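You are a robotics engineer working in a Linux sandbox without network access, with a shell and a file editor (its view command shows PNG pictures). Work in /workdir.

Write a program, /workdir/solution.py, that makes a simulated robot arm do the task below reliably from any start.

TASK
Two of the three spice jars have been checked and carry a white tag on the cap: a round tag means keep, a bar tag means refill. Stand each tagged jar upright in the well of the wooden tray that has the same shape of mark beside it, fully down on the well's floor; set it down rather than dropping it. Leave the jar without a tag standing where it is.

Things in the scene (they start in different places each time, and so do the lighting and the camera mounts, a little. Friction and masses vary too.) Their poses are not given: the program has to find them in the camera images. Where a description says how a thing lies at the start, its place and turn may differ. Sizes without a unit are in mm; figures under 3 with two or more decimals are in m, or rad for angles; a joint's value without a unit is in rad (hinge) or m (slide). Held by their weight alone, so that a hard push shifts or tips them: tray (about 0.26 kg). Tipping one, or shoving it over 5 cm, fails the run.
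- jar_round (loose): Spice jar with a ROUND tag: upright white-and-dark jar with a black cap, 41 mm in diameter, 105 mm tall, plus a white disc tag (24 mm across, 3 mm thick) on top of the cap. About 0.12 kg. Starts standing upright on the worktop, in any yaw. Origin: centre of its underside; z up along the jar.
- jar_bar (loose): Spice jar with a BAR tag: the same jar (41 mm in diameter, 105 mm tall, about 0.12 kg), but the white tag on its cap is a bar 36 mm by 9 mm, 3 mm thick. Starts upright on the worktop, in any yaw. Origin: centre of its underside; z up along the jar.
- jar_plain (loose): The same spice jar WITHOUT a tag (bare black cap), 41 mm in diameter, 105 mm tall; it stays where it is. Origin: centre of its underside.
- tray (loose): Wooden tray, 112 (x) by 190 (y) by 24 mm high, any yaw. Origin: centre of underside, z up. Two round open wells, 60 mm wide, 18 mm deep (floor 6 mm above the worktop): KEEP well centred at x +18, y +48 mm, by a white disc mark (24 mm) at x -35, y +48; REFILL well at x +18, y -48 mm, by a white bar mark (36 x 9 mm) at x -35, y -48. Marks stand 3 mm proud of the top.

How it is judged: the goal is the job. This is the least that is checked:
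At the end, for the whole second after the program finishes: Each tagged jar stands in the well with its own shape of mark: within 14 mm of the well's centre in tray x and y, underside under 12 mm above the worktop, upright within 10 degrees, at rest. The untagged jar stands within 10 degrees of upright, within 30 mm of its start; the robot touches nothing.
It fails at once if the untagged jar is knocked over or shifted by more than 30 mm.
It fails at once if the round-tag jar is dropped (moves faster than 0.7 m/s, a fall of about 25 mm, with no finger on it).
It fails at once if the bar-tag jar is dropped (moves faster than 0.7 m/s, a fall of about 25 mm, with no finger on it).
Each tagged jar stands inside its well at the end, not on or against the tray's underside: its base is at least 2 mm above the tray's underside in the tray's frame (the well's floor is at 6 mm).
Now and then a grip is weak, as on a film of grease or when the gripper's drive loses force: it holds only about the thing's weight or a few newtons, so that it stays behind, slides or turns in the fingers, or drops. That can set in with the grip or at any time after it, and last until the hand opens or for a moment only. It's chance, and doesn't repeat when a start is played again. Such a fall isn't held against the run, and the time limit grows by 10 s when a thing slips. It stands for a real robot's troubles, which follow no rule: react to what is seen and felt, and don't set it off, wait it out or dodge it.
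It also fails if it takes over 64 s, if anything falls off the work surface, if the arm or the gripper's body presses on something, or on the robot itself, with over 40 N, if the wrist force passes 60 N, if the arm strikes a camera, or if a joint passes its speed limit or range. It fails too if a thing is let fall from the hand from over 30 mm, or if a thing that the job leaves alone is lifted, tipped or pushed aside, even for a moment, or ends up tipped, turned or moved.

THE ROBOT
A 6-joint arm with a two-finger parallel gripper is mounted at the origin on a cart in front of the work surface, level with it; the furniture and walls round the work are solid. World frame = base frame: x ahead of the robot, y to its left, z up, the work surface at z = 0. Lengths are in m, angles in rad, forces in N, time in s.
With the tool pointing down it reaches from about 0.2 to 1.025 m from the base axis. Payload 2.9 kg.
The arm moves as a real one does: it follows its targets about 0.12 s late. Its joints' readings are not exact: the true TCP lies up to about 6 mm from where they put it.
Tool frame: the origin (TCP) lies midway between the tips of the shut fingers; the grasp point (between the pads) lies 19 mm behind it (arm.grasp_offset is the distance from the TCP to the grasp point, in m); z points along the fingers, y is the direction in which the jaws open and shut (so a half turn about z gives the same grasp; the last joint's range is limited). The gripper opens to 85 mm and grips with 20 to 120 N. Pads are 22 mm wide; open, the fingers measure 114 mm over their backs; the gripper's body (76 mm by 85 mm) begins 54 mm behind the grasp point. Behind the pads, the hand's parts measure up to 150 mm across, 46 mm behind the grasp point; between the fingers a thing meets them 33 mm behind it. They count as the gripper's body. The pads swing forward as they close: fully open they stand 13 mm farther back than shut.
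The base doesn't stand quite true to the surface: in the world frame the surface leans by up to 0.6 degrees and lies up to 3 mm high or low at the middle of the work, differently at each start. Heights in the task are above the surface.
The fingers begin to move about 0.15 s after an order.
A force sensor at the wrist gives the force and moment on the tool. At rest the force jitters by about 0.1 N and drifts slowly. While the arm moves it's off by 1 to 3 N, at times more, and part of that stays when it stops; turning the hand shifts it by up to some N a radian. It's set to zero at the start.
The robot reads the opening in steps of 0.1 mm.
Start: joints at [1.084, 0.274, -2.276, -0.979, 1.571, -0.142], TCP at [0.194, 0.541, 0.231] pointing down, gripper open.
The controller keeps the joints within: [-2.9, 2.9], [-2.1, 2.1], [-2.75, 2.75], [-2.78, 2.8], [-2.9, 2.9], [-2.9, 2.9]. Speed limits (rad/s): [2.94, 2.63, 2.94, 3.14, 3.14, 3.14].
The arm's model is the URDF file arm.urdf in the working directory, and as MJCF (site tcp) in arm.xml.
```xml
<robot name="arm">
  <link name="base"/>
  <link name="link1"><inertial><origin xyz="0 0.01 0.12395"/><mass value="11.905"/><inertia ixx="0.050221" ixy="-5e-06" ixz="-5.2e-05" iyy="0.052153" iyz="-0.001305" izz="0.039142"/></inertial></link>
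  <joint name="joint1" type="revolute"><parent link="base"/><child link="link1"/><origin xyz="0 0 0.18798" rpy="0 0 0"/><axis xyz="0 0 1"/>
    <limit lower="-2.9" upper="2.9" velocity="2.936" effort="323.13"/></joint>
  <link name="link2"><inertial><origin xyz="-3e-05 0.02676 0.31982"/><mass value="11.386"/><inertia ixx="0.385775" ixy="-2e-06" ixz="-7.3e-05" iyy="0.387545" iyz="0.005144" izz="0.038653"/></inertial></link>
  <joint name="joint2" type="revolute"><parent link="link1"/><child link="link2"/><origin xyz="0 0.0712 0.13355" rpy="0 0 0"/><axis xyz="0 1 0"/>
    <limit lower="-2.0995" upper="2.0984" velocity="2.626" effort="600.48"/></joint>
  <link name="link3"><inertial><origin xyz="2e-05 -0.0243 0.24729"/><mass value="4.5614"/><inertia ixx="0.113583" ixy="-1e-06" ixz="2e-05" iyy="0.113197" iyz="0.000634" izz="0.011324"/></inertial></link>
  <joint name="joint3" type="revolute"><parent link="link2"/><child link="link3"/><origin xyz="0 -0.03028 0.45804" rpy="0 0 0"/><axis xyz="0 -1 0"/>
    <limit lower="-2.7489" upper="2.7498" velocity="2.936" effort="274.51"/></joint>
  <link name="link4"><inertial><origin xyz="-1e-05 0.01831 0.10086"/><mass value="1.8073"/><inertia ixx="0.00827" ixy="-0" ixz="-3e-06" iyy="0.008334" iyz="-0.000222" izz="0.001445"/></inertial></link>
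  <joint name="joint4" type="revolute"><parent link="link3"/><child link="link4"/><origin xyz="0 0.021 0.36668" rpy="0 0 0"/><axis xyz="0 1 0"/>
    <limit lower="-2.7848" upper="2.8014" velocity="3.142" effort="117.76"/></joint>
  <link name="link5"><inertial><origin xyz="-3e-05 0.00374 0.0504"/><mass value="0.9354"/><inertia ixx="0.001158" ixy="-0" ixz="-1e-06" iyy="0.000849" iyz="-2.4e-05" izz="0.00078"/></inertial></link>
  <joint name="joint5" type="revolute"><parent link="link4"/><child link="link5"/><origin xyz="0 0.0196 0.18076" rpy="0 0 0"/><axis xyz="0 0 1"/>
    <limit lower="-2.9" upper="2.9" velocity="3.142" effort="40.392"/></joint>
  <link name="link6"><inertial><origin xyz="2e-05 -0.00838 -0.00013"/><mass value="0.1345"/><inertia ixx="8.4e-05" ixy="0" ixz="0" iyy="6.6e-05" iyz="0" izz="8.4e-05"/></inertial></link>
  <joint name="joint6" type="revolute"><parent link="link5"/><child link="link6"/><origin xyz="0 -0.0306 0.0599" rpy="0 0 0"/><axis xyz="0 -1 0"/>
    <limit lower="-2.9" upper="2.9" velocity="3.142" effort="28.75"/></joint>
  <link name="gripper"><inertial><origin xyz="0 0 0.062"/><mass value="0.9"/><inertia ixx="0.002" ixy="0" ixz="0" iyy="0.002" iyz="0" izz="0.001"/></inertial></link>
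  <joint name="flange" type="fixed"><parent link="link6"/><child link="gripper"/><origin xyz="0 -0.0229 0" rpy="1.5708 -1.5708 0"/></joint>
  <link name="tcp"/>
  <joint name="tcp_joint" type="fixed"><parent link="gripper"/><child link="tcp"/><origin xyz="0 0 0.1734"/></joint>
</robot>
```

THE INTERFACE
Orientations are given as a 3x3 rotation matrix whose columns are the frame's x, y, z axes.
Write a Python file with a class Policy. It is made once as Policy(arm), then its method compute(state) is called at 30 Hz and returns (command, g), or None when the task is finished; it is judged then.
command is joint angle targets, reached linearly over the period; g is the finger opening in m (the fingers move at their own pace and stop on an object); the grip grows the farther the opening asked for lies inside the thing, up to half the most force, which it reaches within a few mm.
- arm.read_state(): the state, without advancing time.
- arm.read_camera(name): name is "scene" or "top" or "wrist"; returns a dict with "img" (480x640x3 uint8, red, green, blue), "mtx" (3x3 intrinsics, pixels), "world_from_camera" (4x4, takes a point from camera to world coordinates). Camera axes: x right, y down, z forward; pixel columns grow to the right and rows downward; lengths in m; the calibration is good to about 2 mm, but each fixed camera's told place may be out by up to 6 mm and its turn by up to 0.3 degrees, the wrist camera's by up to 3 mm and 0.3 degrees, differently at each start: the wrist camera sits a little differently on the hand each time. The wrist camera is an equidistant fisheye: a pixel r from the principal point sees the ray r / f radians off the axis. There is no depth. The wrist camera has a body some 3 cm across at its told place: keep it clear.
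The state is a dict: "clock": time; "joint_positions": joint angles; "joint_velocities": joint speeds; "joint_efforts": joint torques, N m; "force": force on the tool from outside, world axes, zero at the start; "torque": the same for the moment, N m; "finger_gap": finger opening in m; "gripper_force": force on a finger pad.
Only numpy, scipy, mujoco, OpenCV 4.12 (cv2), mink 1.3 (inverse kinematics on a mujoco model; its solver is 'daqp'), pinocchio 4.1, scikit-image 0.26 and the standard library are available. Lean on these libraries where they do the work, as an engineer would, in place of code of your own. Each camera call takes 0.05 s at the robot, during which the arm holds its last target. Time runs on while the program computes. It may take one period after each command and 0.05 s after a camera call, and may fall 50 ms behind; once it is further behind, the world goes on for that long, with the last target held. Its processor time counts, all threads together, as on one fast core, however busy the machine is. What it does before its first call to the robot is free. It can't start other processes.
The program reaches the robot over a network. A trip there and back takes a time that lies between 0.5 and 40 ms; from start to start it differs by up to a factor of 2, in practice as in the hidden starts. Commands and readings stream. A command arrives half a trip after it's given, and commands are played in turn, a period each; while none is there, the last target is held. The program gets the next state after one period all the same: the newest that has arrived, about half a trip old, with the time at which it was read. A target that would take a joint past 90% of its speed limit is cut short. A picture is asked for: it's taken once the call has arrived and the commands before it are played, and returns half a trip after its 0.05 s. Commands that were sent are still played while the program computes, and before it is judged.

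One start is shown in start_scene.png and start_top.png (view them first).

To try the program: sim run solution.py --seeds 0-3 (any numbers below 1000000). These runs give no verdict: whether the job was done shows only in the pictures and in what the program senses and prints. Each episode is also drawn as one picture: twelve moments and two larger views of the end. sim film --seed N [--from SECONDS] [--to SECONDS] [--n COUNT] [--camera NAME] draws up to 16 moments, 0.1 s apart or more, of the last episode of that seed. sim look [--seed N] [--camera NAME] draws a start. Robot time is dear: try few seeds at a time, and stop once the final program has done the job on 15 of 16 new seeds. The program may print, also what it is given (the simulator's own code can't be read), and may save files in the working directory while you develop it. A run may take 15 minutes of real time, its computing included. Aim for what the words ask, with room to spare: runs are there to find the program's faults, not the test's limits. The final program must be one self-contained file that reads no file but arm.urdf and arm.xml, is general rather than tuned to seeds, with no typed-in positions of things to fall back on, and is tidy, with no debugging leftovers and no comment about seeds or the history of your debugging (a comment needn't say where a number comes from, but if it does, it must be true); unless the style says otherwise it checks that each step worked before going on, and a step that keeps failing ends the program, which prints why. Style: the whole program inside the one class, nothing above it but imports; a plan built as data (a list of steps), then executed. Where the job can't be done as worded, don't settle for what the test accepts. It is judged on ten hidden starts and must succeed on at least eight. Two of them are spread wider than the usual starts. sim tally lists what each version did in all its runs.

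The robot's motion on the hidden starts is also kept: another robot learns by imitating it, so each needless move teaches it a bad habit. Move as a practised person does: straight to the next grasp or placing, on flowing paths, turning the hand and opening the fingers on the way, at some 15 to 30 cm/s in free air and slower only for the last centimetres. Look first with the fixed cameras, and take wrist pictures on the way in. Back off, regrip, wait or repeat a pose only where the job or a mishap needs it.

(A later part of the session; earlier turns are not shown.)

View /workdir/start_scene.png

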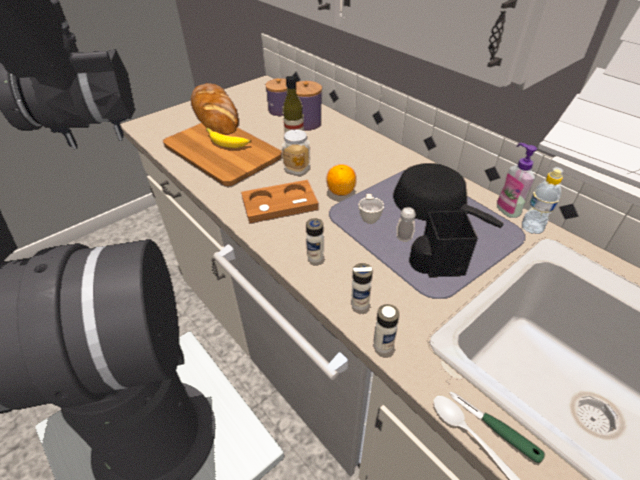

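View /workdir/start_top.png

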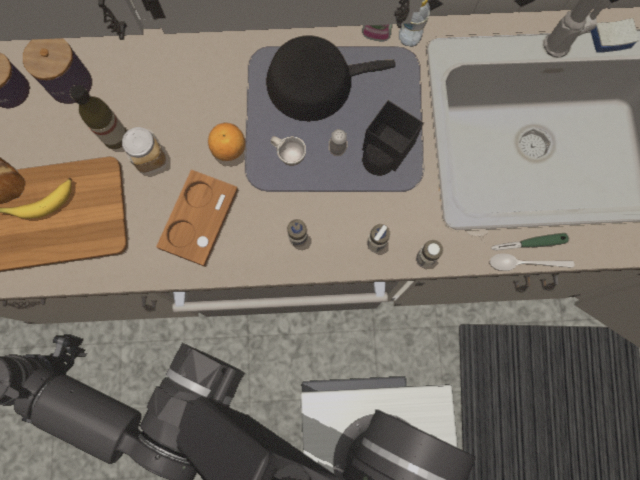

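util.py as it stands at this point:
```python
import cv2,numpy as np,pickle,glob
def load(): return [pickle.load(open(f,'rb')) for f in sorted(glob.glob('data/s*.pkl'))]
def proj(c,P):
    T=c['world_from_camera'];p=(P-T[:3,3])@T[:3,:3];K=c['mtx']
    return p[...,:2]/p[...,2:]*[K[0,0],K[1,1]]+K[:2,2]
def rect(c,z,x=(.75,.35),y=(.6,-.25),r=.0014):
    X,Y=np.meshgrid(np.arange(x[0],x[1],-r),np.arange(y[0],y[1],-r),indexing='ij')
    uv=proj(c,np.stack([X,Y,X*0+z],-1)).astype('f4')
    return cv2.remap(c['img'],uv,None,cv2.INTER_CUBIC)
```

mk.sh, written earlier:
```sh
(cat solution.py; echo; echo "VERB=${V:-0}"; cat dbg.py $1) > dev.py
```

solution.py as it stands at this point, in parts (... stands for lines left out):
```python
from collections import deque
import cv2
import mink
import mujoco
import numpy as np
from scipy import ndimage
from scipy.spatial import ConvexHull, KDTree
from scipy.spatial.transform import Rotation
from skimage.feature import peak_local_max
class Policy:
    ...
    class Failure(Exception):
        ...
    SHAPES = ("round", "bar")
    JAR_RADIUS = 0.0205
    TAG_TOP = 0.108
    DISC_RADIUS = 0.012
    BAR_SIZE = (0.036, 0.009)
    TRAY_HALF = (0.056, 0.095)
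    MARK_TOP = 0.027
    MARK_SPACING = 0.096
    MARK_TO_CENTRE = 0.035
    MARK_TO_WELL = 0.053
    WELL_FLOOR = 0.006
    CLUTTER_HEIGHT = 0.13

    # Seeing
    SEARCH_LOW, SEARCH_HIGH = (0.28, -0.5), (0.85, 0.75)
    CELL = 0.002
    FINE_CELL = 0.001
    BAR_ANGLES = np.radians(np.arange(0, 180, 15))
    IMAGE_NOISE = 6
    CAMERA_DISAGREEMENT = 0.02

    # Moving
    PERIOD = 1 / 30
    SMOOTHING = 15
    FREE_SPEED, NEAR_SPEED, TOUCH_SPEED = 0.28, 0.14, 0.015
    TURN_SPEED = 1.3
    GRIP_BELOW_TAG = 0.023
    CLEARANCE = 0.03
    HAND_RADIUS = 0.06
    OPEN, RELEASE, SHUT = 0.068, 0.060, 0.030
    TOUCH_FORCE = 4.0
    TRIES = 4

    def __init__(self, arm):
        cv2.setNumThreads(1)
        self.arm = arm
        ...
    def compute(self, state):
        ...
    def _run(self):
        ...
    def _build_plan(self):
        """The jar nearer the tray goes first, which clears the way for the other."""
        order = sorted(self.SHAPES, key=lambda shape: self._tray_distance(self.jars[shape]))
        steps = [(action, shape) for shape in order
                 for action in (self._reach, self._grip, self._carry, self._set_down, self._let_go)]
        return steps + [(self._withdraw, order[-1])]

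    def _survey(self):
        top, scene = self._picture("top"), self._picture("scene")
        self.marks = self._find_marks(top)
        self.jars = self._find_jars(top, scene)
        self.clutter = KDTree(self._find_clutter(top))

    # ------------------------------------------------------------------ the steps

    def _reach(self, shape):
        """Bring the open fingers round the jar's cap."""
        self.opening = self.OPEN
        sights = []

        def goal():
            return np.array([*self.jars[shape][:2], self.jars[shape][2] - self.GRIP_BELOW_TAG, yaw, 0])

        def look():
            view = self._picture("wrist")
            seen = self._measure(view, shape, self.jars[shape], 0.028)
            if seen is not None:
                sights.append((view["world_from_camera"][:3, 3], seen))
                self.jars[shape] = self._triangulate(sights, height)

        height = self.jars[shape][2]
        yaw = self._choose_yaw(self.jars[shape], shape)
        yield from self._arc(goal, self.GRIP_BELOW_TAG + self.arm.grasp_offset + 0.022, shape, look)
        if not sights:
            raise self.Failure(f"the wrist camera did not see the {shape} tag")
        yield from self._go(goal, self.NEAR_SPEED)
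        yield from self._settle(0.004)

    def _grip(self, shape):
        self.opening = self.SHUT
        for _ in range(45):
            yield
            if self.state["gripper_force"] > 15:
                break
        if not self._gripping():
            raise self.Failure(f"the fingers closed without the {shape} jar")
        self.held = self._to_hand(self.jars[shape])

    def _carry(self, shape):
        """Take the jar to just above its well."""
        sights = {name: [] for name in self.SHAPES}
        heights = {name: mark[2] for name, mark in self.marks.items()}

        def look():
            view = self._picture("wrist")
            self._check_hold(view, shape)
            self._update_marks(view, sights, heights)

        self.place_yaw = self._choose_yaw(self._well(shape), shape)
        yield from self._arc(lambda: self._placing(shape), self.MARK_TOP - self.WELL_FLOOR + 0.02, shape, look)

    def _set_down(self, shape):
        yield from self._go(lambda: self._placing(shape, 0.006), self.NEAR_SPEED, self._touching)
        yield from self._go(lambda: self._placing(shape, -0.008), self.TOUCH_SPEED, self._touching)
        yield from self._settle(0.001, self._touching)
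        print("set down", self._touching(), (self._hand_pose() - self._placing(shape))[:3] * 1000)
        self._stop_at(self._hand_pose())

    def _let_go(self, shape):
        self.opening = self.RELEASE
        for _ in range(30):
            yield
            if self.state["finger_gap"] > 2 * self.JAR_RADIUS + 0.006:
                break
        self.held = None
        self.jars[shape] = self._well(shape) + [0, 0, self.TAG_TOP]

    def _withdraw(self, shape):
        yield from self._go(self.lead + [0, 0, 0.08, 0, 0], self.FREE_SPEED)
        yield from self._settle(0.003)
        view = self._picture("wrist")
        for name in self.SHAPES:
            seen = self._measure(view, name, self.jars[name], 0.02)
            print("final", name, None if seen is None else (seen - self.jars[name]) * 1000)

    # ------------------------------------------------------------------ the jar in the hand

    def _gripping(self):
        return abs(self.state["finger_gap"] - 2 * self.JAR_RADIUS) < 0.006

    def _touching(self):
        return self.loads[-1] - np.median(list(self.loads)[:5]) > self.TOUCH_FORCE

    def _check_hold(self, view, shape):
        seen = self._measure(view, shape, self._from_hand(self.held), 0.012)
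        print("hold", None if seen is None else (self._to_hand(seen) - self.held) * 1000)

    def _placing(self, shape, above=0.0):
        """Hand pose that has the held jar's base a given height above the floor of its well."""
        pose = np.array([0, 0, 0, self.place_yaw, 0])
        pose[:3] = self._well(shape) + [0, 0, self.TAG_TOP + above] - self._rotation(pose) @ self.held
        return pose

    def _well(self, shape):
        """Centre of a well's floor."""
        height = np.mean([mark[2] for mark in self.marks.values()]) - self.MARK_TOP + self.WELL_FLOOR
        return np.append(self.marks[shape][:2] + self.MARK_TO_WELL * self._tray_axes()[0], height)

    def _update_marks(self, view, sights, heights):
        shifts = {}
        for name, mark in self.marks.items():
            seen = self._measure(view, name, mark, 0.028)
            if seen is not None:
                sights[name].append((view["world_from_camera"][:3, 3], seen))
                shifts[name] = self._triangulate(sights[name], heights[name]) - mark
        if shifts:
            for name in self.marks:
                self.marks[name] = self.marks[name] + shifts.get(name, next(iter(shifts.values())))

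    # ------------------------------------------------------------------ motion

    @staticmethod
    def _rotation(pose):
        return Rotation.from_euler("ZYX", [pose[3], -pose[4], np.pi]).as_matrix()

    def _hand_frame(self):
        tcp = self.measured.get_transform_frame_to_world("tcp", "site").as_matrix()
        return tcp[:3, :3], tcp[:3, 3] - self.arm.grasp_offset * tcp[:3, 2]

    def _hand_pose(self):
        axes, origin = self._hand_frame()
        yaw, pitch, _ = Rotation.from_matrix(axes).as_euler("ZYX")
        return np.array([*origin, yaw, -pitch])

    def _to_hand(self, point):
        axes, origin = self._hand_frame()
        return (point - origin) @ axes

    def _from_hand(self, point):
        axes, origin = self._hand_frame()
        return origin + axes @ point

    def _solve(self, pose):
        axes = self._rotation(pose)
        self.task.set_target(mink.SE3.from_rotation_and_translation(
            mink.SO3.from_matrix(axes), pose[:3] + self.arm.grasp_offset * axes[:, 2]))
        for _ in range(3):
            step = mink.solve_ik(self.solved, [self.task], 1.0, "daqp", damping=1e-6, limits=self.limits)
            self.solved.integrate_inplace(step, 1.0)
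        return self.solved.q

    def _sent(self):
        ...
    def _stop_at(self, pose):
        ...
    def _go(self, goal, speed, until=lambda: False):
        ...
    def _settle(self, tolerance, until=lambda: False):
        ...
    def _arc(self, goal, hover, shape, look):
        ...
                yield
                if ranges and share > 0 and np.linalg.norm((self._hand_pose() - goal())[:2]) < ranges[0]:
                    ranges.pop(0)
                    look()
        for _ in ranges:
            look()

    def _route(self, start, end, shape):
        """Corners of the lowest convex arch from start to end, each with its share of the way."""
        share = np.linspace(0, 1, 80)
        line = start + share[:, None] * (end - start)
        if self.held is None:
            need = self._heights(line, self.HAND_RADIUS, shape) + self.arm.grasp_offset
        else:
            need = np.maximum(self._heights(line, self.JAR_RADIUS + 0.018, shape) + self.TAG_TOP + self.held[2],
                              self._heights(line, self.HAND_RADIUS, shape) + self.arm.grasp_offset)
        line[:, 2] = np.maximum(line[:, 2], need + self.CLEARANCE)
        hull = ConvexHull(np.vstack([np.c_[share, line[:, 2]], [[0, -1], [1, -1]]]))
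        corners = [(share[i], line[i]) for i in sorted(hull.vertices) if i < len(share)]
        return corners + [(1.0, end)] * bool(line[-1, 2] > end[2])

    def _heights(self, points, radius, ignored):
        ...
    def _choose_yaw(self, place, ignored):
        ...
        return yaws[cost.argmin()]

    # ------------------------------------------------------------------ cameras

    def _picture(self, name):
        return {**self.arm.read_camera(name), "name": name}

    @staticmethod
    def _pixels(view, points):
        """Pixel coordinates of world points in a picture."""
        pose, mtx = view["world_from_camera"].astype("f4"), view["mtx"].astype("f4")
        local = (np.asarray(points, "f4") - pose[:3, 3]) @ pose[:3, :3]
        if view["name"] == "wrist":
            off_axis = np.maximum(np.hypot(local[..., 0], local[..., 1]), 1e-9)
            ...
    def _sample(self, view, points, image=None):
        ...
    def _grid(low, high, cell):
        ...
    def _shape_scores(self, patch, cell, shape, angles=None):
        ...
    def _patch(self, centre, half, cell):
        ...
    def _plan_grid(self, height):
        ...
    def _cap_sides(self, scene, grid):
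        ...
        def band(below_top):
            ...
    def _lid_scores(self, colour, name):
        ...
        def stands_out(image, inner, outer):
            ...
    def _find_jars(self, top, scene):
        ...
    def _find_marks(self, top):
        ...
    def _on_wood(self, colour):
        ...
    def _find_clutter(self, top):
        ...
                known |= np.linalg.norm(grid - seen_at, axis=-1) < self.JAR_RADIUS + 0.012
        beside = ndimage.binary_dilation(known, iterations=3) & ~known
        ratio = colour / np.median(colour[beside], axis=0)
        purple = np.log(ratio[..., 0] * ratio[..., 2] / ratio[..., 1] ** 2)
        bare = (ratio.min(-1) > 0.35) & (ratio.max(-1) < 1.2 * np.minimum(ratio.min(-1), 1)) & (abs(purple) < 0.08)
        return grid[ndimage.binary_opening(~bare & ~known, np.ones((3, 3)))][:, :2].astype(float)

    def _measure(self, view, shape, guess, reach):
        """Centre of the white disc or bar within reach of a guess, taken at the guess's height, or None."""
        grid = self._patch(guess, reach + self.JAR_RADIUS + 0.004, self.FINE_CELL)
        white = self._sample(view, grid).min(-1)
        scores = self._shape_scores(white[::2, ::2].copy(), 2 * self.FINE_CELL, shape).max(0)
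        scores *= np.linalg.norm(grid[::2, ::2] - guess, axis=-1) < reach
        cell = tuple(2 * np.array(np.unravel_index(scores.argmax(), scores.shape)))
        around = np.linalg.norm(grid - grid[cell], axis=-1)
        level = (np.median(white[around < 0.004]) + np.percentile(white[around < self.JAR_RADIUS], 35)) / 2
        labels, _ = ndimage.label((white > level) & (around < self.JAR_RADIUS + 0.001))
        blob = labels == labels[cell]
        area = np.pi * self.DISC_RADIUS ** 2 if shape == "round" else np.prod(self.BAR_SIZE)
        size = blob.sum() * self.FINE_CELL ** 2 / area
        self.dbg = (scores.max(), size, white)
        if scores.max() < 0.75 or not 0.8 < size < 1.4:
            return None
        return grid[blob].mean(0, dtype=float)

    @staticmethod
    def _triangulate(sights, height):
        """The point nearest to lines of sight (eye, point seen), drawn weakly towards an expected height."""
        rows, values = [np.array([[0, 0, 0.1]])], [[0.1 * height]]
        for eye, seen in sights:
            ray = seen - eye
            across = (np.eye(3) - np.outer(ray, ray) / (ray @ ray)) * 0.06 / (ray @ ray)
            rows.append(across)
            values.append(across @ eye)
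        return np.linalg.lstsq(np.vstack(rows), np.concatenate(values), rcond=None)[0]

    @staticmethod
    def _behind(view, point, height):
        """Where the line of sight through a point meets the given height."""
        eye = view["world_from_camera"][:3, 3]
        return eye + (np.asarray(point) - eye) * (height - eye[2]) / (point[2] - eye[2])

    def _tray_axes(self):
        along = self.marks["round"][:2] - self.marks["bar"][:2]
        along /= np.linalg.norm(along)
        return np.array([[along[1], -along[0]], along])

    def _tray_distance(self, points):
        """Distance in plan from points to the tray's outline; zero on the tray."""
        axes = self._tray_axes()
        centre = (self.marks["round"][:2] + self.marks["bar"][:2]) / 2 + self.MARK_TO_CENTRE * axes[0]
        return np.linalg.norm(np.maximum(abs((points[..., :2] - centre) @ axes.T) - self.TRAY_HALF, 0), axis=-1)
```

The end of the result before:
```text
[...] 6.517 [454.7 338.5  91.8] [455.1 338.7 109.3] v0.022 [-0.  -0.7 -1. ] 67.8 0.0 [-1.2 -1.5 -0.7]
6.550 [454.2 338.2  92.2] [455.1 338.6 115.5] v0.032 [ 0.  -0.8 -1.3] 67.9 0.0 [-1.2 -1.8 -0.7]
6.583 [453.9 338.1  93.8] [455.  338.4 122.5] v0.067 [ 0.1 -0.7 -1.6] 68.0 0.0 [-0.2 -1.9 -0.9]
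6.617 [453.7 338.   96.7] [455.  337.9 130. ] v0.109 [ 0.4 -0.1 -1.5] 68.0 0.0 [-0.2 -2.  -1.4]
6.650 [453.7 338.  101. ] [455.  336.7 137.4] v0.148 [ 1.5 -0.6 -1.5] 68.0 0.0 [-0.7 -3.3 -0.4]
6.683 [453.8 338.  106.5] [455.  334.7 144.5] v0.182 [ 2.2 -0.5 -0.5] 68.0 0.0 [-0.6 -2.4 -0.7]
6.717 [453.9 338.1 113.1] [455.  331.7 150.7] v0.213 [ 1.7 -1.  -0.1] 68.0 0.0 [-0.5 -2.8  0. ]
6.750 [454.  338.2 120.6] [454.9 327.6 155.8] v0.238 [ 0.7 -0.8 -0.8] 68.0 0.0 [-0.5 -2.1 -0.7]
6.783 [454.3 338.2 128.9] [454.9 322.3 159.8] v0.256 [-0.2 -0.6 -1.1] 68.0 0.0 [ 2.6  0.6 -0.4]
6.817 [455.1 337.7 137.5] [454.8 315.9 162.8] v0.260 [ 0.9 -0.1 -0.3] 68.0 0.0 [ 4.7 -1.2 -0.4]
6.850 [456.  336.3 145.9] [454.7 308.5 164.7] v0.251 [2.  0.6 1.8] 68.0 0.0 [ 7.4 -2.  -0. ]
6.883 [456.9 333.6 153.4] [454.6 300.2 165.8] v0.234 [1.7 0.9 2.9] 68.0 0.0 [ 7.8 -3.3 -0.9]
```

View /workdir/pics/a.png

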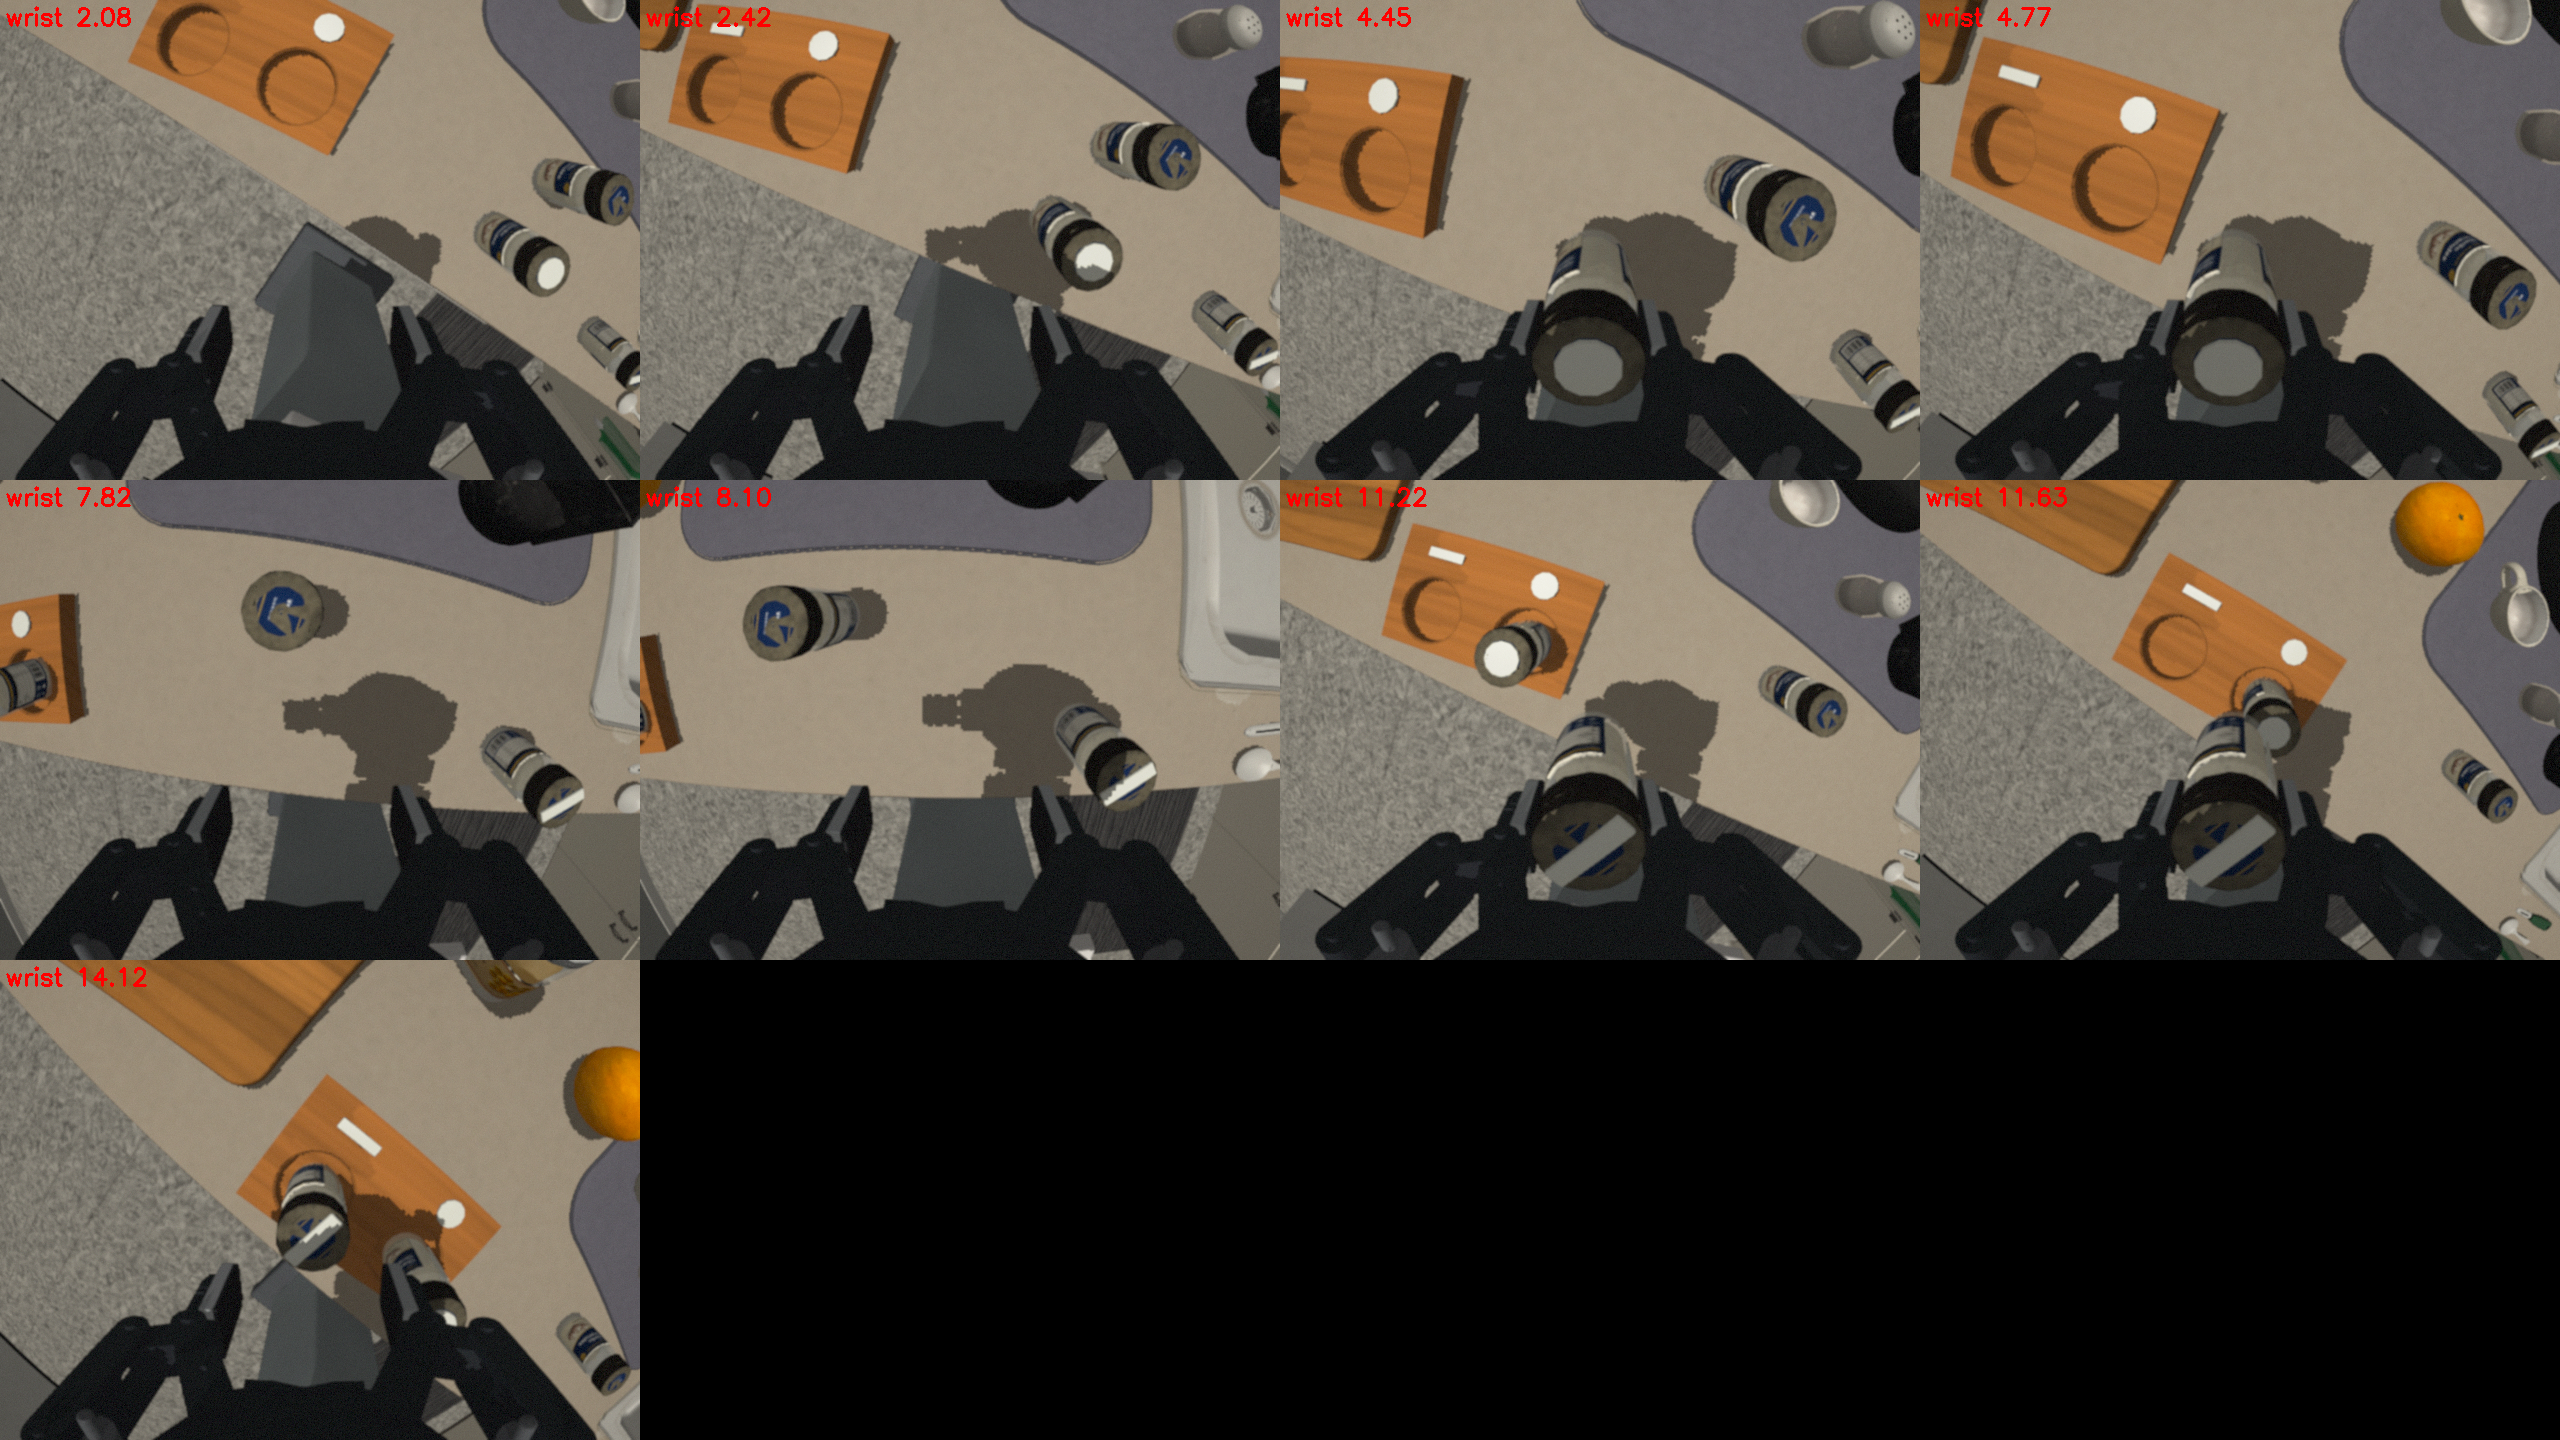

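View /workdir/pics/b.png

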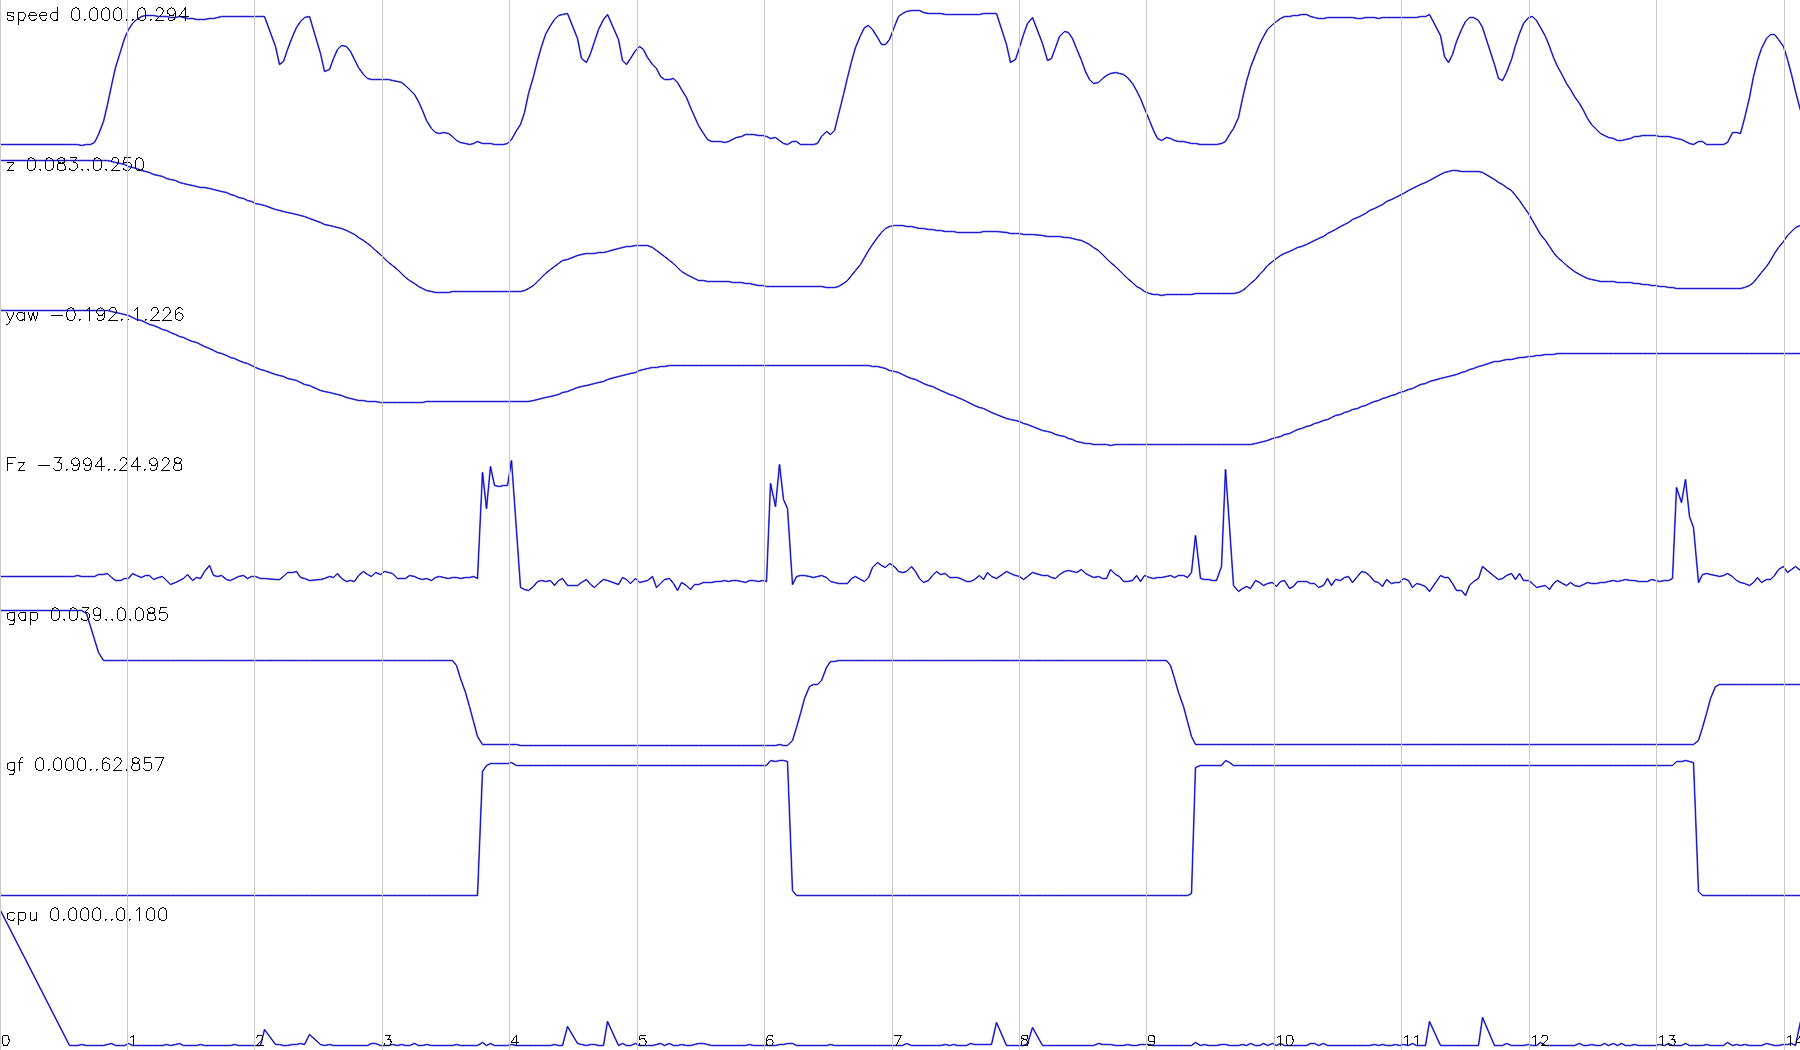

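```bash
cd /workdir; python - <<'E'
s=open('solution.py').read()
a=s.index("    def _measure");b=s.index("    @staticmethod\n    def _triangulate")
s=s[:a]+'''    def _measure(self, view, shape, guess, reach):
        """Centre of the white disc or bar within reach of a guess, taken at the guess's height, or None."""
        grid = self._patch(guess, reach + self.JAR_RADIUS, self.CELL)
        scores = self._shape_scores(100 * np.log(self._sample(view, grid).min(-1) + 10), self.CELL, shape)
        scores *= np.linalg.norm(grid - guess, axis=-1) < reach
        for cell in peak_local_max(scores.max(0), min_distance=3, num_peaks=3, threshold_abs=0.4):
            angle = self.BAR_ANGLES[scores[:, cell[0], cell[1]].argmax()]
            centre = self._fit_outline(view, shape, grid[tuple(cell)].astype(float), angle)
            if centre is not None:
                return centre
        return None

    def _outline(self, shape):
        """Points round a tag's edge and their outward normals, as complex numbers."""
        if shape == "round":
            normals = np.exp(2j * np.pi * np.arange(32) / 32)
            return self.DISC_RADIUS * normals, normals
        length, width = self.BAR_SIZE
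        points = np.r_[np.linspace(-0.42, 0.42, 11) * length + 0.5j * width,
                       0.5 * length + 1j * width * np.linspace(-0.25, 0.25, 5)]
        normals = np.r_[[1j] * 11, [1] * 5]
        return np.r_[points, -points], np.r_[normals, -normals]

    def _fit_outline(self, view, shape, centre, angle):
        """Fit a tag's outline to the bright-to-dark edges near it, which the hand's shadow hardly disturbs."""
        outline, outward = self._outline(shape)
        steps = np.linspace(-0.004, 0.004, 33)
        place, turn = complex(*centre[:2]), np.exp(1j * angle)
        for _ in range(3):
            points, normals = outline * turn, outward * turn / abs(turn)
            probes = place + points[:, None] + normals[:, None] * steps
            white = self._sample(view, np.dstack([probes.real, probes.imag, np.full(probes.shape, centre[2])])).min(-1)
            drop = -ndimage.gaussian_filter1d(white, 2, order=1)
            edge = drop.argmax(1)
            offset = steps[edge]
            inside, outside = (white[np.arange(len(edge)), np.clip(edge + k, 0, len(steps) - 1)] for k in (-5, 5))
            sharp = inside > 1.25 * outside + 3
            lever = points * normals.conj()
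            motions = np.c_[normals.real, normals.imag, lever.real, -lever.imag]
            weight = sharp.astype(float)
            for _ in range(5):
                move = np.linalg.lstsq(motions * weight[:, None], offset * weight, rcond=1e-4)[0]
                miss = abs(motions @ move - offset)
                weight = sharp / np.sqrt(1 + (miss / 0.0005) ** 2)
            place, turn = place + complex(*move[:2]), turn * complex(1 + move[2], move[3])
        self.dbg = (np.mean(sharp & (miss < 0.001)), abs(turn))
        if np.mean(sharp & (miss < 0.001)) < 0.7 or abs(abs(turn) - 1) > 0.13:
            return None
        return np.array([place.real, place.imag, centre[2]])

'''+s[b:]
s=s.replace("    FINE_CELL = 0.001\n","")
open('solution.py','w').write(s)
E
cat > t2.py <<'E'
from util import *
import time
exec(open('solution.py').read())
class A: grasp_offset=.0187
np.set_printoptions(precision=1,suppress=True)
p=Policy(A())
log,V=pickle.load(open('logs/157101789.pkl','rb'));V=V[2:]
T=[(0,'round',460,126,108),(1,'round',460,126,108),(2,'round',455.8,179.4,148.2),(3,'round',458.7,253.5,158.1),(4,'bar',450,-86,108),(5,'bar',450,-86,108),(6,'bar',441.8,264.7,245.6),(7,'bar',445.2,364.7,255.1),(8,'bar',444.4,434.3,114),(8,'round',454,339,114),(6,'round',454,339,114),(7,'round',454,339,114)]
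T+=[(i,'round',506,346,27) for i in (0,1,2,3,4,6,7,8)]+[(i,'bar',497,442,27) for i in (1,2,3,6,7,8)]+[(4,'bar',530,105,108),(4,'round',530,105,108),(5,'bar',530,105,108),(4,'round',450,-86,108),(0,'bar',460,126,108)]
for i,s,*g in T:
    p.dbg=(0,0);t=time.time();r=p._measure(V[i],s,np.array(g)/1000,.028);print(i,s,g,None if r is None else r*1000,'%.2f %.3f'%p.dbg,'%.0fms'%((time.time()-t)*1000))
E
python t2.py
```

```text
0 round [460, 126, 108] [452.4 120.7 108. ] 1.00 0.992 14ms
1 round [460, 126, 108] [451.6 121.4 108. ] 1.00 0.985 4ms
2 round [455.8, 179.4, 148.2] [456.3 176.4 148.2] 1.00 1.027 4ms
3 round [458.7, 253.5, 158.1] [459.6 250.5 158.1] 1.00 1.032 4ms
4 bar [450, -86, 108] [440.3 -86.7 108. ] 0.94 1.004 9ms
5 bar [450, -86, 108] [439.8 -86.3 108. ] 0.88 0.992 8ms
6 bar [441.8, 264.7, 245.6] [441.  262.4 245.6] 0.91 1.076 7ms
7 bar [445.2, 364.7, 255.1] [444.8 362.2 255.1] 0.94 1.063 7ms
8 bar [444.4, 434.3, 114] [445.7 432.9 114. ] 0.97 1.004 7ms
8 round [454, 339, 114] None 0.44 1.118 3ms
6 round [454, 339, 114] [454.8 337.7 114. ] 1.00 0.985 3ms
7 round [454, 339, 114] [456.  336.9 114. ] 0.75 1.000 3ms
0 round [506, 346, 27] [507.  345.1  27. ] 1.00 0.988 3ms
1 round [506, 346, 27] [506.2 346.4  27. ] 1.00 0.995 3ms
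2 round [506, 346, 27] [506.  347.3  27. ] 1.00 1.001 3ms
3 round [506, 346, 27] [506.6 345.8  27. ] 1.00 0.991 3ms
4 round [506, 346, 27] [505. 350.  27.] 1.00 1.024 3ms
6 round [506, 346, 27] [506.4 345.5  27. ] 1.00 0.993 3ms
7 round [506, 346, 27] [507.4 344.7  27. ] 1.00 0.996 3ms
8 round [506, 346, 27] [508.3 344.   27. ] 1.00 1.004 3ms
1 bar [497, 442, 27] [496.1 442.8  27. ] 1.00 1.031 7ms
2 bar [497, 442, 27] [495.7 444.8  27. ] 0.84 1.040 7ms
3 bar [497, 442, 27] [496.5 442.2  27. ] 1.00 1.019 7ms
6 bar [497, 442, 27] [496.3 441.4  27. ] 1.00 1.015 7ms
7 bar [497, 442, 27] [497.3 440.3  27. ] 1.00 1.014 7ms
8 bar [497, 442, 27] [498.2 439.6  27. ] 1.00 1.011 7ms
4 bar [530, 105, 108] None 0.28 1.002 9ms
4 round [530, 105, 108] None 0.00 0.000 2ms
5 bar [530, 105, 108] None 0.44 1.886 7ms
4 round [450, -86, 108] None 0.41 1.215 3ms
0 bar [460, 126, 108] None 0.28 2.274 7ms
```

```bash
cd /workdir; python - <<'E'
s=open('solution.py').read()
a=s.index("    def _survey");b=s.index("    def _placing")
s=s[:a]+'''    def _survey(self):
        top, scene = self._picture("top"), self._picture("scene")
        self.camera_from_hand = np.linalg.inv(self._picture("wrist")["world_from_camera"]) @ self._hand_frame()
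        self.marks = self._find_marks(top)
        self.jars = self._find_jars(top, scene)
        self.clutter = KDTree(self._find_clutter(top))

    # ------------------------------------------------------------------ the steps

    def _reach(self, shape):
        """Bring the open fingers round the jar's cap."""
        self.opening = self.OPEN
        self.sights = []
        height = self.jars[shape][2]
        yaw = self._choose_yaw(self.jars[shape], shape)

        def goal():
            return np.array([*self.jars[shape][:2], self.jars[shape][2] - self.GRIP_BELOW_TAG, yaw, 0])

        def look(view):
            seen = self._measure(view, shape, self.jars[shape], 0.028)
            if seen is not None:
                self.sights.append((view["world_from_camera"][:3, 3], seen))
                self.jars[shape] = self._triangulate(self.sights, height)

        def approach():
            yield from self._arc(goal, 0.0, self.GRIP_BELOW_TAG + self.arm.grasp_offset + 0.022, shape)
            if not self.sights:
                raise self.Failure(f"the wrist camera did not see the {shape} tag")
            yield from self._go(goal, self.NEAR_SPEED)
            yield from self._settle(0.004)

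        yield from self._looking(approach(), [(self._within(goal, reach), look) for reach in (0.16, 0.06)])

    def _grip(self, shape):
        self.opening = self.SHUT
        yield
        view = self._picture("wrist")
        seen = self._measure(view, shape, self.jars[shape], 0.012)
        if seen is None:
            raise self.Failure(f"the {shape} tag is not between the fingers")
        self.held = self._transform(np.linalg.inv(self._hand_frame(view)), seen)
        print("held", self.held * 1000)
        for _ in range(45):
            yield
            if self.state["gripper_force"] > 10:
                break
        if not self._gripping():
            raise self.Failure(f"the fingers closed without the {shape} jar")

    def _carry(self, shape):
        """Take the jar into its well until its base is felt to meet the floor."""
        sights = {name: [] for name in self.SHAPES}
        heights = {name: mark[2] for name, mark in self.marks.items()}
        self.place_yaw = self._choose_yaw(self._well(shape), shape)
        start = self.lead[2]

        def goal(above=0.0):
            return self._placing(shape, above)

        def check(view):
            self._check_hold(view, shape)

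        def look(view):
            check(view)
            self._update_marks(view, sights, heights)

        def approach():
            yield from self._arc(goal, 0.06, self.MARK_TOP - self.WELL_FLOOR + 0.02, shape)
            yield from self._go(lambda: goal(0.016), self.NEAR_SPEED, self._touching)
            yield from self._go(lambda: goal(0.005), 0.05, self._touching)
            yield from self._go(lambda: goal(-0.010), self.TOUCH_SPEED, self._touching)
            yield from self._settle(0.001, self._touching)

        for _ in self._looking(approach(), [(lambda: self._hand_pose()[2] > start + 0.012, check),
                                            (self._within(goal, 0.16), look), (self._within(goal, 0.06), look),
                                            (lambda: self._hand_pose()[2] < goal(0.035)[2], check)]):
            yield
            if not self._gripping():
                self._stop_at(self._sent())
                for _ in range(45):
                    yield
                for name in ("wrist", "top", "scene"):
                    self._picture(name)
                raise self.Failure("LOST")
        print("set down", self._touching(), (self._hand_pose() - self._placing(shape))[:3] * 1000, self.state["gripper_force"], self.state["finger_gap"])
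        self._stop_at(self._hand_pose())

    def _let_go(self, shape):
        self.opening = self.RELEASE
        for _ in range(30):
            yield
            if self.state["finger_gap"] > 2 * self.JAR_RADIUS + 0.001:
                break
        self.held = None
        self.jars[shape] = self._well(shape) + [0, 0, self.TAG_TOP]

    def _withdraw(self, shape):
        yield from self._go(self.lead + [0, 0, 0.08, 0, 0], self.FREE_SPEED)
        yield from self._settle(0.003)
        view = self._picture("wrist")
        seen = self._measure(view, shape, self.jars[shape], 0.02)
        print("final", shape, None if seen is None else (seen - self.jars[shape]) * 1000)

    # ------------------------------------------------------------------ the jar in the hand

    def _gripping(self):
        return self.state["finger_gap"] > self.SHUT + 0.0005 or self.state["gripper_force"] > 5

    def _touching(self):
        return self.loads[-1] - np.median(list(self.loads)[:5]) > self.TOUCH_FORCE

    def _check_hold(self, view, shape):
        hand = self._hand_frame(view)
        for slide in (0, 0.012, 0.024, 0.036):
            seen = self._measure(view, shape, self._transform(hand, self.held + [0, 0, slide]), 0.012)
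            if seen is not None:
                eye, seen = (self._transform(np.linalg.inv(hand), p) for p in (view["world_from_camera"][:3, 3], seen))
                now = eye + (seen - eye) * (self.held[0] - eye[0]) / (seen[0] - eye[0])
                print("hold %.2f" % self.state["clock"], (now - self.held) * 1000, "%.3f" % self.dbg[1], "SLID" * int(abs(now[2] - self.held[2]) > 0.002))
                self.held = now
                return
        print("hold: NOT SEEN")

'''+s[b:]
s=s.replace("(self._reach, self._grip, self._carry, self._set_down, self._let_go)","(self._reach, self._grip, self._carry, self._let_go)")
a=s.index("    def _hand_frame");b=s.index("    def _solve")
s=s[:a]+'''    def _hand_frame(self, view=None):
        """The grasp point's frame in the world, now or when a wrist picture was taken."""
        if view is not None:
            return view["world_from_camera"] @ self.camera_from_hand
        frame = self.measured.get_transform_frame_to_world("tcp", "site").as_matrix()
        frame[:3, 3] -= self.arm.grasp_offset * frame[:3, 2]
        return frame

    def _hand_pose(self):
        frame = self._hand_frame()
        yaw, pitch, _ = Rotation.from_matrix(frame[:3, :3]).as_euler("ZYX")
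        return np.array([*frame[:3, 3], yaw, -pitch])

    @staticmethod
    def _transform(frame, point):
        return frame[:3, :3] @ point + frame[:3, 3]

'''+s[b:]
a=s.index("    def _arc");b=s.index("    def _route")
s=s[:a]+'''    def _within(self, goal, reach):
        return lambda: np.linalg.norm((self._hand_pose() - goal())[:2]) < reach

    def _looking(self, motion, looks):
        """Run a motion, handing a wrist picture to each (due, look) in turn.

        The arm holds its target during a picture, so the motion takes a double stride before and after.
        """
        looks, since = deque(looks), 0
        for _ in motion:
            since += 1
            if looks and since > 4 and looks[0][0]():
                self.trail.append(self.lead.copy())
                next(motion, None)
                yield
                looks.popleft()[1](self._picture("wrist"))
                next(motion, None)
                self.trail.append(self.lead.copy())
                next(motion, None)
                since = 0
            yield

    def _arc(self, goal, rise, hover, shape):
        """Rise, cross over whatever is in the way and arrive above the goal, which may shift meanwhile."""
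        planned = goal()
        for share, corner in self._route(self.lead + [0, 0, rise, 0, 0], planned + [0, 0, hover, 0, 0], shape):
            yield from self._go(lambda: corner + share * (goal() - planned), self.FREE_SPEED)

'''+s[b:]
s=s.replace("0.068, 0.060, 0.030","0.068, 0.060, 0.038")
open('solution.py','w').write(s)
E
sh mk.sh; time sim run dev.py --seeds 2-7
```

```text
seed 2: ran (12.58 s, 0.42 s of it while the program computed)
  peaks (forces smoothed over 0.04 s; joint_speed as a share of its limit): {'wrist_N': 19.83, 'joint_speed': 0.34}
  printed:
    held [  3.    1.5 -21.9]
    hold 4.09 [ 0.   0.4 -2. ] 0.983 SLID
    hold 4.64 [ 0.  -0.2 -0.1] 0.959 
    hold 4.96 [ 0.  -0.  -0.1] 0.954 
    hold 5.24 [ 0.  -0.1  0.2] 0.949 
    set down True [ 1.  -0.5  3.5] 61.63554489612579 0.039405
    held [  2.1   1.7 -21.7]
    hold 9.52 [ 0.   0.2 13.7] 0.932 SLID
    Stopped: LOST
    log 556039613
seed 3: ran (13.72 s, 0.39 s of it while the program computed)
  peaks (forces smoothed over 0.04 s; joint_speed as a share of its limit): {'wrist_N': 23.27, 'joint_speed': 0.33}
  printed:
    held [  3.5   0.8 -22.4]
    hold 3.93 [ 0.   0.7 -2. ] 0.990 
    hold 4.35 [0.  0.  0.2] 0.960 
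    hold 4.70 [ 0. -0. -0.] 0.965 
    hold 5.02 [0. 0. 0.] 0.963 
    set down True [ 0.4 -0.6  3.5] 61.77016407251358 0.039294
    held [  3.5   5.7 -21.6]
    hold 9.39 [ 0.  -4.1 -1.2] 0.973 
    hold 10.54 [ 0. -0. -0.] 0.955 
    hold 10.89 [ 0.  -0.1  0.1] 0.956 
    hold 11.18 [ 0.  0. -0.] 0.958 
    set down True [ 1.  -2.4  6.3] 62.54951298236847 0.039294
    final bar [-2.1 -5.  -0. ]
    Both tagged jars stand in their wells.
    log 541952959
seed 4: ran (14.99 s, 0.53 s of it while the program computed)
  peaks (forces smoothed over 0.04 s; joint_speed as a share of its limit): {'wrist_N': 19.69, 'joint_speed': 0.44}
  printed:
    held [  3.5   0.4 -22.2]
    hold 4.37 [ 0.   1.1 -3. ] 0.986 SLID
    hold 5.16 [ 0.  -0.1  0. ] 0.958 
    hold 5.47 [0.  0.1 0. ] 0.956 
    hold 5.79 [ 0. -0.  0.] 0.960 
    set down True [ 0.7 -0.3  4.3] 62.11905151605606 0.039516
    held [  1.4   2.5 -22. ]
    hold 10.20 [ 0.  -1.1 -1.3] 0.979 
    hold 11.55 [ 0.  -0.   0.1] 0.963 
    hold 11.90 [ 0. -0. -0.] 0.962 
    hold 12.18 [ 0.   0.  -0.1] 0.960 
    set down True [ 0.8 -0.2  2.5] 62.35177159309387 0.039516
    final round [-0.3  1.  -0. ]
    Both tagged jars stand in their wells.
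    log 545081233
seed 5: ran (9.78 s, 0.25 s of it while the program computed)
  peaks (forces smoothed over 0.04 s; joint_speed as a share of its limit): {'wrist_N': 18.74, 'joint_speed': 0.51}
  printed:
    held [  3.    2.2 -22.3]
    hold 4.22 [ 0.  -0.1 -1.7] 0.965 
    hold 5.17 [ 0.  -0.   0.1] 0.944 
    hold 5.53 [0. 0. 0.] 0.944 
    hold 5.88 [ 0.   0.  -0.1] 0.944 
    set down True [0.7 0.  2.6] 62.69919544458389 0.039516
    Stopped: the wrist camera did not see the bar tag
    log 535235799
seed 6: ran (13.12 s, 0.43 s of it while the program computed)
  peaks (forces smoothed over 0.04 s; joint_speed as a share of its limit): {'wrist_N': 17.88, 'joint_speed': 0.38}
  printed:
    held [  2.7  -1.4 -22.5]
    hold 3.94 [ 0.   3.8 -3.3] 1.012 SLID
    hold 4.19 [ 0.  -0.1  0. ] 0.966 
    hold 4.44 [0.  0.  0.1] 0.967 
    hold 4.70 [ 0.   0.4 -0.6] 1.000 
    set down True [0.6 1.1 4.9] 23.83525420445949 0.040071
    held [  2.7  -0.7 -22.1]
    hold 8.40 [ 0.   2.8 -2.2] 0.973 SLID
    hold 9.52 [ 0. -0.  0.] 0.945 
    hold 9.88 [ 0.  -0.   0.1] 0.945 
    hold 10.36 [ 0. -0. -0.] 0.949 
    set down True [0.4 0.5 3.3] 62.11963623762131 0.039294
    final round [-1.3 -1.1  0. ]
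    Both tagged jars stand in their wells.
    log 559898734
seed 7: ran (8.12 s, 0.36 s of it while the program computed)
  peaks (forces smoothed over 0.04 s; joint_speed as a share of its limit): {'wrist_N': 14.84, 'joint_speed': 0.35}
  printed:
    held [  3.8  -1.7 -22.2]
    hold 3.73 [ 0.   2.3 -2.2] 0.997 SLID
    hold 3.98 [0.  0.1 0.1] 0.964 
    hold 4.31 [ 0.  -0.1  0.1] 0.964 
    hold 4.59 [ 0.   0.  -0.1] 0.967 
    set down True [-0.7  0.4  4.7] 62.4250428378582 0.039405
    Stopped: the wrist camera did not see the bar tag
    log 557193855
seed 2 drawn, picture: /workdir/pics/film_22_2.png
seed 3 drawn, picture: /workdir/pics/film_22_3.png
seed 4 drawn, picture: /workdir/pics/film_22_4.png
seed 5 drawn, picture: /workdir/pics/film_22_5.png
seed 6 drawn, picture: /workdir/pics/film_22_6.png
seed 7 drawn, picture: /workdir/pics/film_22_7.png
6 run

real	0m55.662s
user	0m0.031s
sys	0m0.004s
```

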